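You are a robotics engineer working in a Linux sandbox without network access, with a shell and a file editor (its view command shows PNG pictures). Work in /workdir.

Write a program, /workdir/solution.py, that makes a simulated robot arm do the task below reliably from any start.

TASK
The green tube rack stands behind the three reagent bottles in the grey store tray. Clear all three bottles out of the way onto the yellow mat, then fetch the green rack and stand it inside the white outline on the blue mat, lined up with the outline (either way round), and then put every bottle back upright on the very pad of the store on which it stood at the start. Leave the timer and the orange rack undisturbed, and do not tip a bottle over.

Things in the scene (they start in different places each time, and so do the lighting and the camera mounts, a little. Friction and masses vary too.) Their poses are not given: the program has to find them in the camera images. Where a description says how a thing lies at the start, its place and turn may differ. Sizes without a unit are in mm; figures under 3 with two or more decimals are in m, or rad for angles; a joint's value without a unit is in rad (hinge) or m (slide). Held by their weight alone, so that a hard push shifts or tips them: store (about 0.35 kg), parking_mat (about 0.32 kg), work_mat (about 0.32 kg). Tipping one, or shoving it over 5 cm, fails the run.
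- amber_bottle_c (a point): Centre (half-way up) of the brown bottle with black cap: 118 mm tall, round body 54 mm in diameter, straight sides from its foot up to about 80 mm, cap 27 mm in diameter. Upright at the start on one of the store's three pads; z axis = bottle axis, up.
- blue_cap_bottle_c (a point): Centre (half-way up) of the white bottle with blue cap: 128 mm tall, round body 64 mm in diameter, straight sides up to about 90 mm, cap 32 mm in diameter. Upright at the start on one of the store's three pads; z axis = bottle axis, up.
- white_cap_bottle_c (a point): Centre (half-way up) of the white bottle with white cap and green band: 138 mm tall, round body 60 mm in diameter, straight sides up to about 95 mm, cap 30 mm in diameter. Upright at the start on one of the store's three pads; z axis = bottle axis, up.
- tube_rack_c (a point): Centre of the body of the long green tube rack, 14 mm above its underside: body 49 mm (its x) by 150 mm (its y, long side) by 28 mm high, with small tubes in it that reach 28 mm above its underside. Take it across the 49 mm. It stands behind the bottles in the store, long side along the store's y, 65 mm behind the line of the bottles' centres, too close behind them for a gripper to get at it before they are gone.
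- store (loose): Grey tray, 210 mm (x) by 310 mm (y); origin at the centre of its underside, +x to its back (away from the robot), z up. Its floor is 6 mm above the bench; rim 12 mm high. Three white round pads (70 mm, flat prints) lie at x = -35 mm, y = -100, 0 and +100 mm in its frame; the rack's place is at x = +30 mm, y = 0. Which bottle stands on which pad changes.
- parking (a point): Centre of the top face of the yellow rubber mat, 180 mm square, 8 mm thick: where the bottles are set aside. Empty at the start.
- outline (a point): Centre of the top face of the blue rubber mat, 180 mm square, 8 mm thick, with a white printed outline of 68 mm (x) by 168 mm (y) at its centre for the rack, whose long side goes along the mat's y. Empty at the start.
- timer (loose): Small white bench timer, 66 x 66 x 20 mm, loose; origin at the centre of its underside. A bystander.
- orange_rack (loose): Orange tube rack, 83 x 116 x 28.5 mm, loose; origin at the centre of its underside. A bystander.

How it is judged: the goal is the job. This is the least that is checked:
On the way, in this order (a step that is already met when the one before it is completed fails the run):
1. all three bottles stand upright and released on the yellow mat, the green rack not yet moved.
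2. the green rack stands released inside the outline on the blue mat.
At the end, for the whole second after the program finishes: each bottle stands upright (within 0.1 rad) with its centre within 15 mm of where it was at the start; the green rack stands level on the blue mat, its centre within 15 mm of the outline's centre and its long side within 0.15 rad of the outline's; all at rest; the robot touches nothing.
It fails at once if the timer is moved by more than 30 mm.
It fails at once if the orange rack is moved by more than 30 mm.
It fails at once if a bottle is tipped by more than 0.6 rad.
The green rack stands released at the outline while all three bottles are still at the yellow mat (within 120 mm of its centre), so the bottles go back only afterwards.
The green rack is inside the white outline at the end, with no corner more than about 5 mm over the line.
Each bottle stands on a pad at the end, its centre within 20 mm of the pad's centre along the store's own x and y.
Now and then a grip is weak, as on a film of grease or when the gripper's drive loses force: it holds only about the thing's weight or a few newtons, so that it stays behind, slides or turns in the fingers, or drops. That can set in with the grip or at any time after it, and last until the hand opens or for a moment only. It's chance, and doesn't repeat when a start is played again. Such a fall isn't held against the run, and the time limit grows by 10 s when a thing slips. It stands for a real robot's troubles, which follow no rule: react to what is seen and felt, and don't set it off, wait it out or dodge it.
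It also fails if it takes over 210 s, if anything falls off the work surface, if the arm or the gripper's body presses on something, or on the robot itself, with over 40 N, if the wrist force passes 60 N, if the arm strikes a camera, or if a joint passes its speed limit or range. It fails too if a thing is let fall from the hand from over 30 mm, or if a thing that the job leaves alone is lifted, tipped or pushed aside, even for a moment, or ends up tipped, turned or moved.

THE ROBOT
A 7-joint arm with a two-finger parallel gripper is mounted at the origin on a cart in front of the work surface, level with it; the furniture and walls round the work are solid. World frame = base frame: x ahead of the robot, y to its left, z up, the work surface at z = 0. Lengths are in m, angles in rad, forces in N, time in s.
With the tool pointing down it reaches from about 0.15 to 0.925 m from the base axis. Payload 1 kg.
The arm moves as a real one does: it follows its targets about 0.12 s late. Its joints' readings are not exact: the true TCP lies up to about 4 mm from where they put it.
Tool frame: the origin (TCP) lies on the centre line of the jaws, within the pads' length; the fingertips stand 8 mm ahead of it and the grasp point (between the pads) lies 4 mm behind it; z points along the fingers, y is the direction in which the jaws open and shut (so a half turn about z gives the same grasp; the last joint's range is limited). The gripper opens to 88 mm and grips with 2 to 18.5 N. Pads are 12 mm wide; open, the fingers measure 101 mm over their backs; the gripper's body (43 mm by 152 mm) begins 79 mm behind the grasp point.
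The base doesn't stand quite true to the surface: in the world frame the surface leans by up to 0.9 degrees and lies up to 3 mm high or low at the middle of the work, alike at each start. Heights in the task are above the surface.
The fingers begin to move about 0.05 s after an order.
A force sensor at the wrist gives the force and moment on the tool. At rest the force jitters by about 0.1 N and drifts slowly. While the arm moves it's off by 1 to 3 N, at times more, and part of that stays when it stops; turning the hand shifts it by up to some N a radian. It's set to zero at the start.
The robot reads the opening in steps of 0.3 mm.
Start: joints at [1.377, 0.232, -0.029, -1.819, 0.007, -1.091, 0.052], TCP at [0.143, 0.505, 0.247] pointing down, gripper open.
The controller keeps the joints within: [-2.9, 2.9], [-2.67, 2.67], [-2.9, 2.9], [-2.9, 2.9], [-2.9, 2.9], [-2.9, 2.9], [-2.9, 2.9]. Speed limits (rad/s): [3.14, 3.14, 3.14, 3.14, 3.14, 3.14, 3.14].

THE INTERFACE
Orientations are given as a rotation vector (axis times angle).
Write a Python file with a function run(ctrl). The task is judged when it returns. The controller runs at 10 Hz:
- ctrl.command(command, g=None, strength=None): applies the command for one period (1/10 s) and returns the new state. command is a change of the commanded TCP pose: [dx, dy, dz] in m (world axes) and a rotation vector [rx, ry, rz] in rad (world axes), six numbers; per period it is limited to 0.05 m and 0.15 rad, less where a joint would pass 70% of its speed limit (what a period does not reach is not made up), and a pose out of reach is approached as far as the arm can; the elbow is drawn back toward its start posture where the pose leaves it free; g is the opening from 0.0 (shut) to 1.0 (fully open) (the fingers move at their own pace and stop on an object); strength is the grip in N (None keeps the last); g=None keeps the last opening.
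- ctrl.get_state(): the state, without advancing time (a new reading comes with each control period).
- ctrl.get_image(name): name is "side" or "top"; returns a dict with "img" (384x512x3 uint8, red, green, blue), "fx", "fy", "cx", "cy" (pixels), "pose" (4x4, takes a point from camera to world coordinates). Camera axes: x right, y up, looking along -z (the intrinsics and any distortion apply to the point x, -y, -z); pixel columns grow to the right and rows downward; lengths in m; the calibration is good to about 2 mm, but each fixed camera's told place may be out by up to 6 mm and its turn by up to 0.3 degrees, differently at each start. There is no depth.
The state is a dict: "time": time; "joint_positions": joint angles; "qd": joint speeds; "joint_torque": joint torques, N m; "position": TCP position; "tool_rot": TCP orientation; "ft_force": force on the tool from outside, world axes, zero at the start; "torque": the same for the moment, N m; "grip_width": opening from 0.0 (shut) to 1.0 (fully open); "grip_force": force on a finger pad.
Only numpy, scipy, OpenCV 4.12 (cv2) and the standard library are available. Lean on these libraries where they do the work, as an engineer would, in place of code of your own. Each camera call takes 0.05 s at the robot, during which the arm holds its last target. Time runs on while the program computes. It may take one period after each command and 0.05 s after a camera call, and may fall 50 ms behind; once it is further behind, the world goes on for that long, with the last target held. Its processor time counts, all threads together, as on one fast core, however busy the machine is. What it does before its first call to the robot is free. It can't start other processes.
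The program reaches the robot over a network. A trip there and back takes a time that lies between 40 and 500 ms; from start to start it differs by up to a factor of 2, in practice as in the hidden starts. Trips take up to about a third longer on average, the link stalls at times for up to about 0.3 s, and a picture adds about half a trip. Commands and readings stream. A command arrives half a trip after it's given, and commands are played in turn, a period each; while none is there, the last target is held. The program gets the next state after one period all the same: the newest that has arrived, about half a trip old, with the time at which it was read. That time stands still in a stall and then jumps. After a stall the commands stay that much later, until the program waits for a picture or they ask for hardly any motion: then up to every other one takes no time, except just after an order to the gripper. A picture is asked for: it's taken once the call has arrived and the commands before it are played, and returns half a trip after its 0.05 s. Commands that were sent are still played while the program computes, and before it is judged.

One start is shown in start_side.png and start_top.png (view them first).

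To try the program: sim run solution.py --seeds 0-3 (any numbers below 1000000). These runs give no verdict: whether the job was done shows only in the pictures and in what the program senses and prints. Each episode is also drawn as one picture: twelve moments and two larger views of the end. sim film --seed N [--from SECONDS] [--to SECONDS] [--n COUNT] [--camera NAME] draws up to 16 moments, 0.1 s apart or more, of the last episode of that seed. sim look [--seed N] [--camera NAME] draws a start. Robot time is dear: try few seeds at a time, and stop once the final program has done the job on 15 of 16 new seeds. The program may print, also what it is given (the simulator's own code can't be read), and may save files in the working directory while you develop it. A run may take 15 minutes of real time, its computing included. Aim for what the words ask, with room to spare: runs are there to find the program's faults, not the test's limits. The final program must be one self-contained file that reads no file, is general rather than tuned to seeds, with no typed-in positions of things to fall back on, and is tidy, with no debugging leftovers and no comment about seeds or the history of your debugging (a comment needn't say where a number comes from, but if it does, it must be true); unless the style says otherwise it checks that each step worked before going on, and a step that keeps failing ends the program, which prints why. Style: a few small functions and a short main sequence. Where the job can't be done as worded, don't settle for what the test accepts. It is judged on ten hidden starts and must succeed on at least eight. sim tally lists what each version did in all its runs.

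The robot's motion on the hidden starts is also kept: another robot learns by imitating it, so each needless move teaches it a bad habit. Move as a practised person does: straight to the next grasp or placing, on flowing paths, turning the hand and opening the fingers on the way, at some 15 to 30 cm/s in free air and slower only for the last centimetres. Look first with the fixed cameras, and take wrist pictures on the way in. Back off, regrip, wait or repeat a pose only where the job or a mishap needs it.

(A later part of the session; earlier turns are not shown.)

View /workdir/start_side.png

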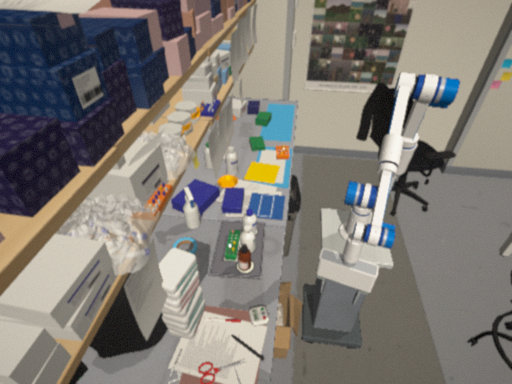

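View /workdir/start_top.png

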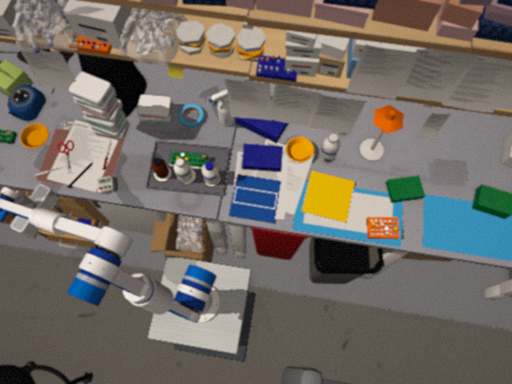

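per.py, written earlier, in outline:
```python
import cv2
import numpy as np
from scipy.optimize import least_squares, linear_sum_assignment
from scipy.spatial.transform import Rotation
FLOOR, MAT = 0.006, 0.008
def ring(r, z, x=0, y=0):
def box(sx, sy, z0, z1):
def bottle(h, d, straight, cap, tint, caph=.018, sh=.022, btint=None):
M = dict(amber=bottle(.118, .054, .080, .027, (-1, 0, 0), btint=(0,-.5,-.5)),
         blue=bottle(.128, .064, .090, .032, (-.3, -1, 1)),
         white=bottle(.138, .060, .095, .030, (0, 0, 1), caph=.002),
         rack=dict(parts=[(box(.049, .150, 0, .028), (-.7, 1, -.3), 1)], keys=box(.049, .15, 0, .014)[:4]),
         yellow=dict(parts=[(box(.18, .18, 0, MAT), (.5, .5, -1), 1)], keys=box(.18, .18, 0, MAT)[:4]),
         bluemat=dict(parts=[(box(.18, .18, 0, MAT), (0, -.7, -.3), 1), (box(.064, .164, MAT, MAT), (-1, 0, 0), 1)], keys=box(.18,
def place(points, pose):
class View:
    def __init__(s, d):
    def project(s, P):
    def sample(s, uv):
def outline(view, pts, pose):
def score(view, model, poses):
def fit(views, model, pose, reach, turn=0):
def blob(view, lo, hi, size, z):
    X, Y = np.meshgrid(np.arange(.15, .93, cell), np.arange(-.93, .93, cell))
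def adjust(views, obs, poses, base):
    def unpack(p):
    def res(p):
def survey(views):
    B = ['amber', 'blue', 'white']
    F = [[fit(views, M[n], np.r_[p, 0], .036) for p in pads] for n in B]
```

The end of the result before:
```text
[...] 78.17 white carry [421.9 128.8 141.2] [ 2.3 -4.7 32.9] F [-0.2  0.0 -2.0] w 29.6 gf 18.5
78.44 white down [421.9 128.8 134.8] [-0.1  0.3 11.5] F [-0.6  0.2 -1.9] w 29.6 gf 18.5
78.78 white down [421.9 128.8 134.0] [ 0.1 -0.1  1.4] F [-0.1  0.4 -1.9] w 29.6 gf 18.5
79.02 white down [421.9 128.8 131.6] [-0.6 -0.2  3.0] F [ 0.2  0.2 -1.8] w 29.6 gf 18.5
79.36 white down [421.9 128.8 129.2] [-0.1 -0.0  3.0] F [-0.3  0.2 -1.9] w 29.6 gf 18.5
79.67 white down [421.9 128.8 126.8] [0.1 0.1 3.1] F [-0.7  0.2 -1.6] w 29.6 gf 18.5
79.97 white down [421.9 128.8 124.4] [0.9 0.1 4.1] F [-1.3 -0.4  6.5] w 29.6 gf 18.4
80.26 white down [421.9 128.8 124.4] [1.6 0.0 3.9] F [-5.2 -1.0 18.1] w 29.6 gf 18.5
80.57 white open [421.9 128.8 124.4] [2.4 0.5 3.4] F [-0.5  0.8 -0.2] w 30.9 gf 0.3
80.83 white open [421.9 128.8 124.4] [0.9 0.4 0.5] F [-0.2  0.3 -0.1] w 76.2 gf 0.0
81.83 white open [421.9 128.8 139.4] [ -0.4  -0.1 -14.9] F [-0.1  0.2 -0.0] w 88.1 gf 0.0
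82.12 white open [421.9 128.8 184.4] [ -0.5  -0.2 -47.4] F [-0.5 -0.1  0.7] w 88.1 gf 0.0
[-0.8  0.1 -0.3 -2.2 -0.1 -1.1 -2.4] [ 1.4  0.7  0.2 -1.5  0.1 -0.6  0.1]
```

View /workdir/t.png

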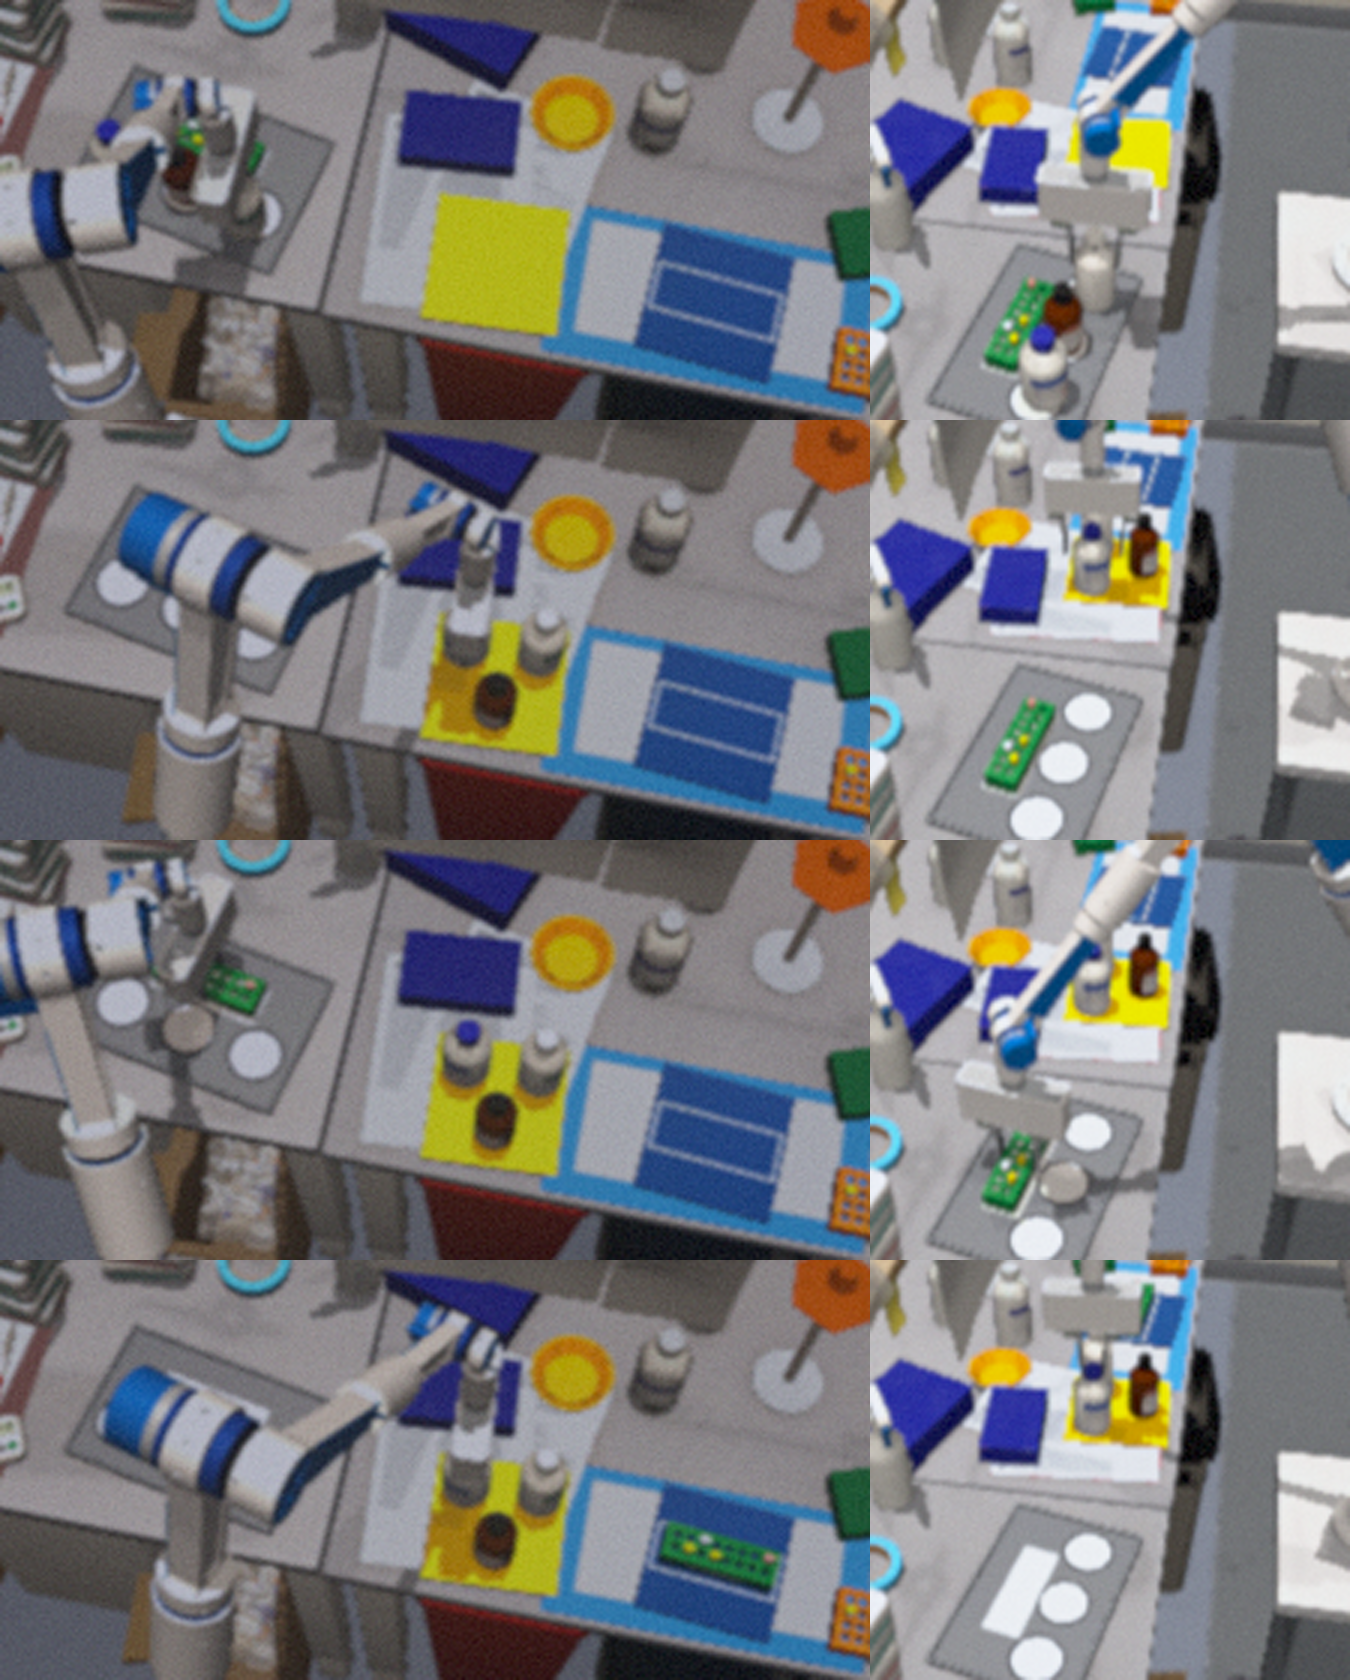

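```bash
cd /workdir; cat > sh.py <<'E'
import pickle
from per import *
np.set_printoptions(precision=3,suppress=True,linewidth=200)
S=[]
for i in range(8):
    d=pickle.load(open(f'data/s{i}.pkl','rb'));views=[View(d['top']),View(d['side'])]
    pl,P,obs,sc=survey(views);S.append((views,P))
def ev(n,m,turn=0): return np.mean([[fit([v],m,P[n],.003,turn)[1] for v in V] for V,P in S],0)
for h in (.016,.018,.02,.022,.024,.026,.028):
    print('rack',h,[ev('rack',dict(parts=[(box(w,l,0,h),(-.5,1,-.5),1)]),.02) for w,l in((.046,.15),(.048,.146),(.048,.15),(.050,.15))])
for n,a,k in (('amber',(.118,.054,.080,.027,(-1,0,0)),dict(btint=(0,-.5,-.5))),('blue',(.128,.064,.09,.032,(-.3,-1,1)),{}),('white',(.138,.06,.095,.03,(0,0,1)),{})):
    print(n,'sh',[ev(n,bottle(*a,sh=s,caph=.002 if n=='white' else .016,**k)) for s in (.008,.012,.016,.02,.024)])
    print(n,'cap',[ev(n,bottle(*a,sh=.016,caph=s,**k)) for s in (0,.004,.01,.013,.016,.019,.022)])
for w in (.056,.058,.06,.062,.064,.068):print(w,ev('bluemat',dict(parts=[(box(w,w+.1,MAT,MAT),(-1,0,0),1)]),.02))
# box height from the two views
V,P=S[6]
X,Y=np.meshgrid(np.arange(.7,.5,-.0005),np.arange(0,-.26,-.0005),indexing='ij')
cv2.imwrite('s.png',np.hstack([np.vstack([v.sample(v.project(np.dstack([X,Y,0*X+z])))[...,::-1] for v in V]) for z in (.02,.03,.04)]))
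im=cv2.imread('pics/film_9_6.png');cv2.imwrite('t.png',np.hstack([cv2.resize(im[915:1015,850:930],None,fx=8,fy=8,interpolation=cv2.INTER_CUBIC),cv2.resize(im[880:980,355:455],None,fx=8,fy=8,interpolation=cv2.INTER_CUBIC)]))
E
python3 sh.py
```

View /workdir/t.png

View /workdir/s.png

```text
rack 0.016 [array([0.573, 0.611], dtype=float32), array([0.56 , 0.592], dtype=float32), array([0.554, 0.592], dtype=float32), array([0.525, 0.563], dtype=float32)]
rack 0.018 [array([0.564, 0.608], dtype=float32), array([0.55 , 0.588], dtype=float32), array([0.54 , 0.586], dtype=float32), array([0.507, 0.556], dtype=float32)]
rack 0.02 [array([0.552, 0.603], dtype=float32), array([0.537, 0.583], dtype=float32), array([0.525, 0.579], dtype=float32), array([0.487, 0.548], dtype=float32)]
rack 0.022 [array([0.538, 0.594], dtype=float32), array([0.522, 0.573], dtype=float32), array([0.508, 0.568], dtype=float32), array([0.466, 0.536], dtype=float32)]
rack 0.024 [array([0.523, 0.585], dtype=float32), array([0.503, 0.565], dtype=float32), array([0.488, 0.558], dtype=float32), array([0.444, 0.524], dtype=float32)]
rack 0.026 [array([0.506, 0.575], dtype=float32), array([0.484, 0.555], dtype=float32), array([0.466, 0.546], dtype=float32), array([0.424, 0.511], dtype=float32)]
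rack 0.028 [array([0.486, 0.561], dtype=float32), array([0.464, 0.543], dtype=float32), array([0.444, 0.531], dtype=float32), array([0.402, 0.497], dtype=float32)]
amber sh [array([0.541, 0.561], dtype=float32), array([0.541, 0.561], dtype=float32), array([0.54 , 0.561], dtype=float32), array([0.54 , 0.561], dtype=float32), array([0.539, 0.566], dtype=float32)]
amber cap [array([0.471, 0.458], dtype=float32), array([0.501, 0.476], dtype=float32), array([0.527, 0.534], dtype=float32), array([0.536, 0.551], dtype=float32), array([0.54 , 0.561], dtype=float32), array([0.545, 0.567], dtype=float32), array([0.545, 0.566], dtype=float32)]
blue sh [array([0.61 , 0.632], dtype=float32), array([0.609, 0.632], dtype=float32), array([0.608, 0.632], dtype=float32), array([0.608, 0.635], dtype=float32), array([0.607, 0.638], dtype=float32)]
blue cap [array([0.617, 0.616], dtype=float32), array([0.618, 0.628], dtype=float32), array([0.616, 0.635], dtype=float32), array([0.612, 0.635], dtype=float32), array([0.608, 0.632], dtype=float32), array([0.604, 0.628], dtype=float32), array([0.598, 0.622], dtype=float32)]
white sh [array([0.632, 0.604], dtype=float32), array([0.632, 0.602], dtype=float32), array([0.633, 0.6  ], dtype=float32), array([0.634, 0.599], dtype=float32), array([0.634, 0.595], dtype=float32)]
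white cap [array([0.633, 0.601], dtype=float32), array([0.632, 0.599], dtype=float32), array([0.621, 0.586], dtype=float32), array([0.611, 0.577], dtype=float32), array([0.596, 0.563], dtype=float32), array([0.576, 0.536], dtype=float32), array([0.55, 0.48], dtype=float32)]
0.056 [0.74  0.697]
0.058 [0.703 0.659]
0.06 [0.622 0.584]
0.062 [0.475 0.455]
0.064 [0.22 0.28]
0.068 [0.235 0.284]
[ WARN:0@6.803] global loadsave.cpp:1063 imwrite_ Unsupported depth image for selected encoder is fallbacked to CV_8U.
```

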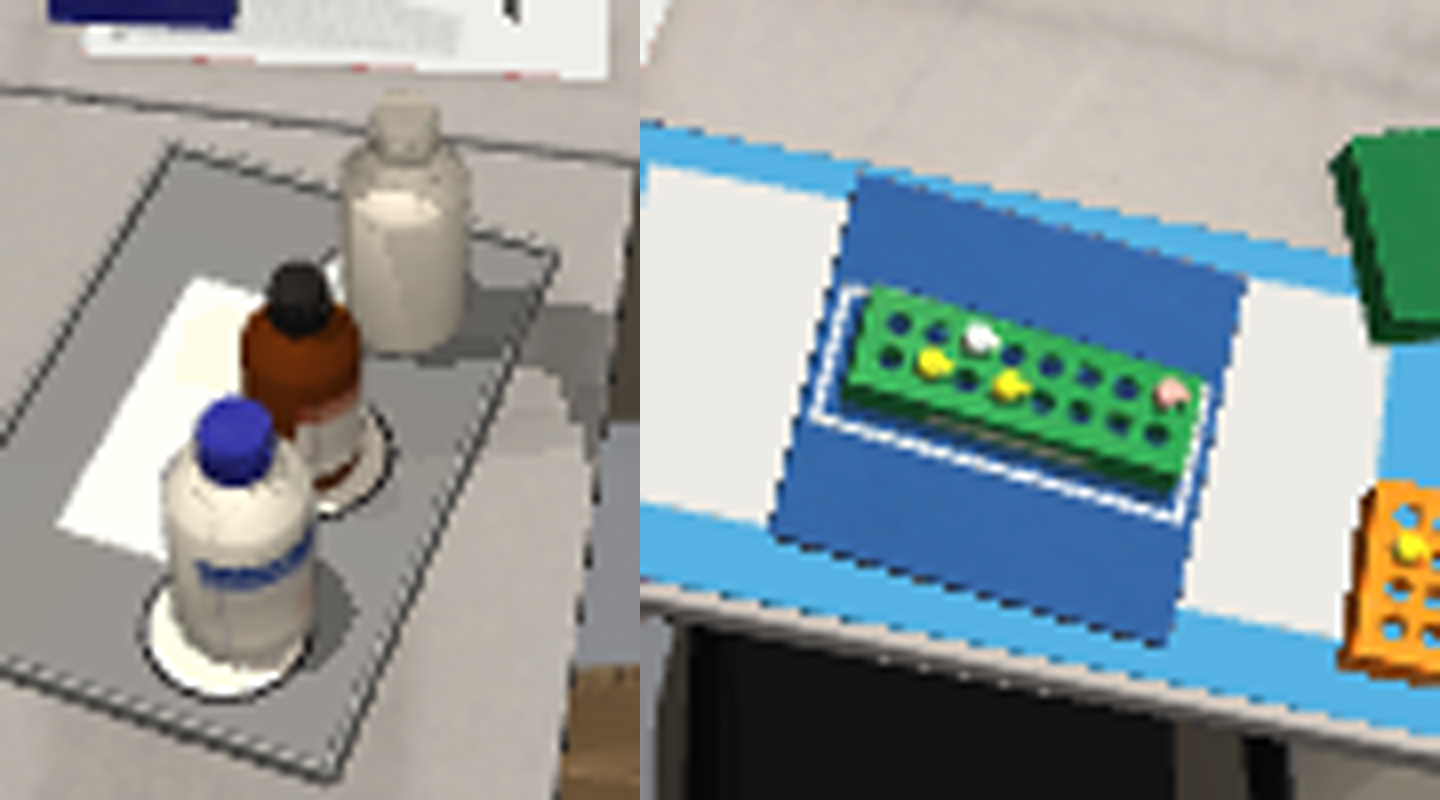

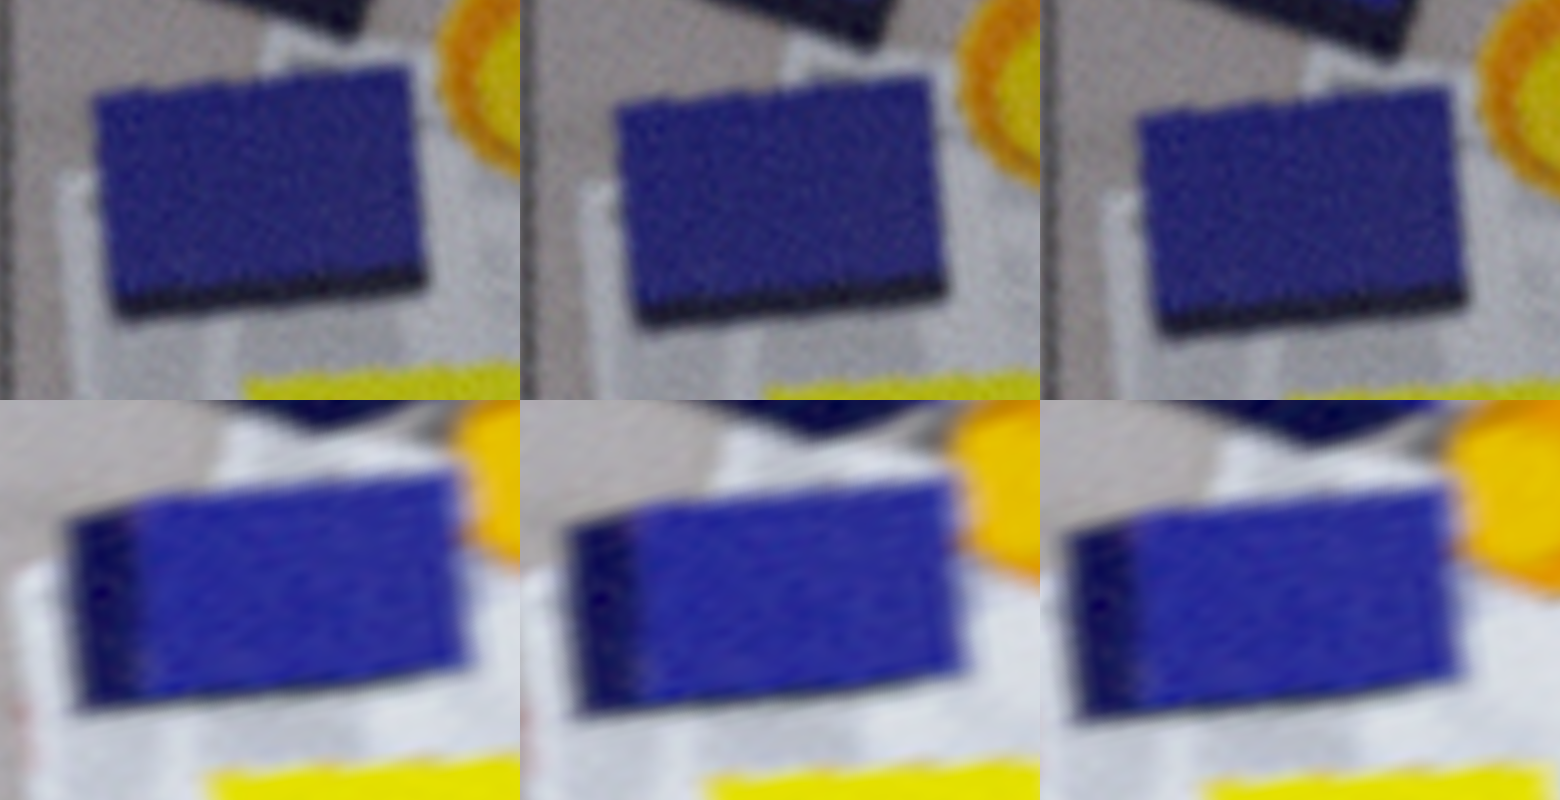

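```bash
cd /workdir; cat > sh.py <<'E'
import pickle
from per import *
np.set_printoptions(precision=2,suppress=True,linewidth=200)
M['bluemat']['parts'][1]=(box(.056,.156,MAT,MAT),(-1,0,0),1)
M['blue']=bottle(.128,.064,.09,.032,(-.3,-1,1),caph=.013)
S=[]
base = dict(yellow=0, bluemat=0, rack=FLOOR, amber=FLOOR, blue=FLOOR, white=FLOOR)
for i in range(8):
    d=pickle.load(open(f'data/s{i}.pkl','rb'));views=[View(d['top']),View(d['side'])]
    pl,P,obs,sc=survey(views);r=P.pop('rack');obs=[o for o in obs if o[1]!='rack']
    pl,P=adjust(views,obs,P,base);r[2]=FLOOR+pl@(1,r[0]-.45,r[1]+.1);P['rack']=r
    print(pl*1000,np.concatenate([(v.project(place(M[n]['keys'],P[n]))-uv).mean(0) for v,n,uv in obs]))
    S.append((views,P))
for z0,h in ((0,.016),(0,.02),(.008,.02),(.014,.02),(.016,.016),(.02,.02),(.022,.022)):
  for w,l in((.045,.146),(.048,.149)):
    m=dict(parts=[(box(w,l,z0,h),(-.5,1,-.5),1)])
    F=[[fit([v],m,P['rack'],.009,.03) for v in V] for V,P in S]
    D=np.array([f[0][0]-f[1][0] for f in F])*1000
    print(z0,h,w,np.mean([[g[1] for g in f] for f in F],0),D.mean(0),D.std(0),np.mean([f[0][0]-s[1]['rack'] for f,s in zip(F,S)],0)*1000)
E
python3 sh.py
```

```text
[ -1.03  -1.66 -12.2 ] [ 0.03 -0.07  0.09  0.07  0.1  -0.17  0.2   0.19  0.1  -0.13  0.13  0.13 -0.27  0.13 -0.16 -0.4  -0.02  0.27 -0.28 -0.03]
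[  0.26   2.07 -12.1 ] [ 0.16  0.07 -0.08  0.32 -0.15 -0.03  0.04 -0.39  0.38  0.03  0.    0.59 -0.37 -0.31  0.24 -0.44  0.    0.22 -0.21 -0.  ]
[-0.93 -0.56 -9.5 ] [ 0.03  0.03 -0.03  0.07 -0.01 -0.04  0.05 -0.02  0.11  0.09 -0.07  0.15 -0.13 -0.06  0.04 -0.15 -0.07 -0.03  0.02 -0.1 ]
[ -0.76   0.13 -22.07] [ 0.11  0.05 -0.07  0.21  0.03  0.01 -0.02  0.05  0.03 -0.16  0.18  0.06  0.05 -0.15  0.15  0.07 -0.23  0.23 -0.24 -0.35]
[-0.83  1.22 -7.2 ] [ 0.05 -0.05  0.06  0.13  0.06 -0.08  0.1   0.13 -0.26 -0.02  0.01 -0.33 -0.14 -0.04  0.04 -0.2   0.26  0.16 -0.12  0.28]
[-0.68  2.34 -9.14] [ 0.16  0.01 -0.01  0.36 -0.09 -0.11  0.13 -0.17 -0.07 -0.28  0.27 -0.12 -0.25  0.32 -0.33 -0.35  0.23  0.05 -0.01  0.28]
[ -0.77   0.69 -13.4 ] [ 0.07  0.05 -0.07  0.14  0.    0.01 -0.01  0.01 -0.03 -0.08  0.07 -0.05  0.1  -0.12  0.13  0.12 -0.16  0.13 -0.15 -0.23]
[ -0.51  -1.44 -13.92] [ 0.07  0.03 -0.06  0.15  0.05 -0.1   0.11  0.1  -0.21 -0.19  0.2  -0.31 -0.05 -0.12  0.11 -0.04  0.12  0.39 -0.38  0.12]
0 0.016 0.045 [0.59 0.63] [ 2.92 16.46  0.   10.28] [ 1.55  2.92  0.   14.01] [ 6.37  6.54  0.   -3.75]
0 0.016 0.048 [0.56 0.6 ] [ 2.92 16.29  0.    3.33] [1.37 2.23 0.   7.86] [ 5.92  6.58  0.   -9.17]
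0 0.02 0.045 [0.58 0.62] [ 2.54 13.04  0.    4.58] [1.63 3.12 0.   8.83] [ 5.21  6.17  0.   -7.5 ]
0 0.02 0.048 [0.53 0.58] [ 2.54 13.    0.    1.39] [1.04 1.8  0.   6.5 ] [ 4.67  5.96  0.   -8.75]
0.008 0.02 0.045 [0.6  0.63] [2.08 8.79 0.   2.64] [ 1.53  2.66  0.   21.25] [ 4.13  5.08  0.   -5.14]
0.008 0.02 0.048 [0.57 0.61] [ 1.63 10.54  0.    5.42] [ 1.3   2.61  0.   13.62] [ 3.54  5.17  0.   -5.83]
0.014 0.02 0.045 [0.59 0.63] [1.75 5.96 0.   4.86] [ 1.65  2.1   0.   20.65] [ 3.21  4.33  0.   -2.92]
0.014 0.02 0.048 [0.59 0.62] [1.42 7.21 0.   1.39] [ 1.42  2.67  0.   14.4 ] [ 2.79  4.63  0.   -7.78]
0.016 0.016 0.045 [0.56 0.61] [2.29 4.96 0.   5.  ] [ 1.7   3.18  0.   20.02] [ 3.96  4.54  0.   -2.08]
0.016 0.016 0.048 [0.59 0.62] [2.04 7.46 0.   2.36] [ 1.64  2.02  0.   22.04] [ 3.71  4.67  0.   -5.14]
0.02 0.02 0.045 [0.56 0.62] [1.33 0.63 0.   4.86] [ 1.54  3.3   0.   20.73] [ 2.13  3.37  0.   -1.39]
0.02 0.02 0.048 [0.59 0.63] [1.04 3.42 0.   3.75] [ 1.56  2.03  0.   18.82] [ 1.83  3.96  0.   -3.33]
0.022 0.022 0.045 [0.56 0.62] [ 0.96 -1.46  0.    3.33] [ 1.58  3.22  0.   19.79] [ 1.29  2.83  0.   -1.81]
0.022 0.022 0.048 [0.59 0.63] [0.75 1.33 0.   4.44] [ 1.6   1.89  0.   23.13] [ 1.04  3.29  0.   -0.69]
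```

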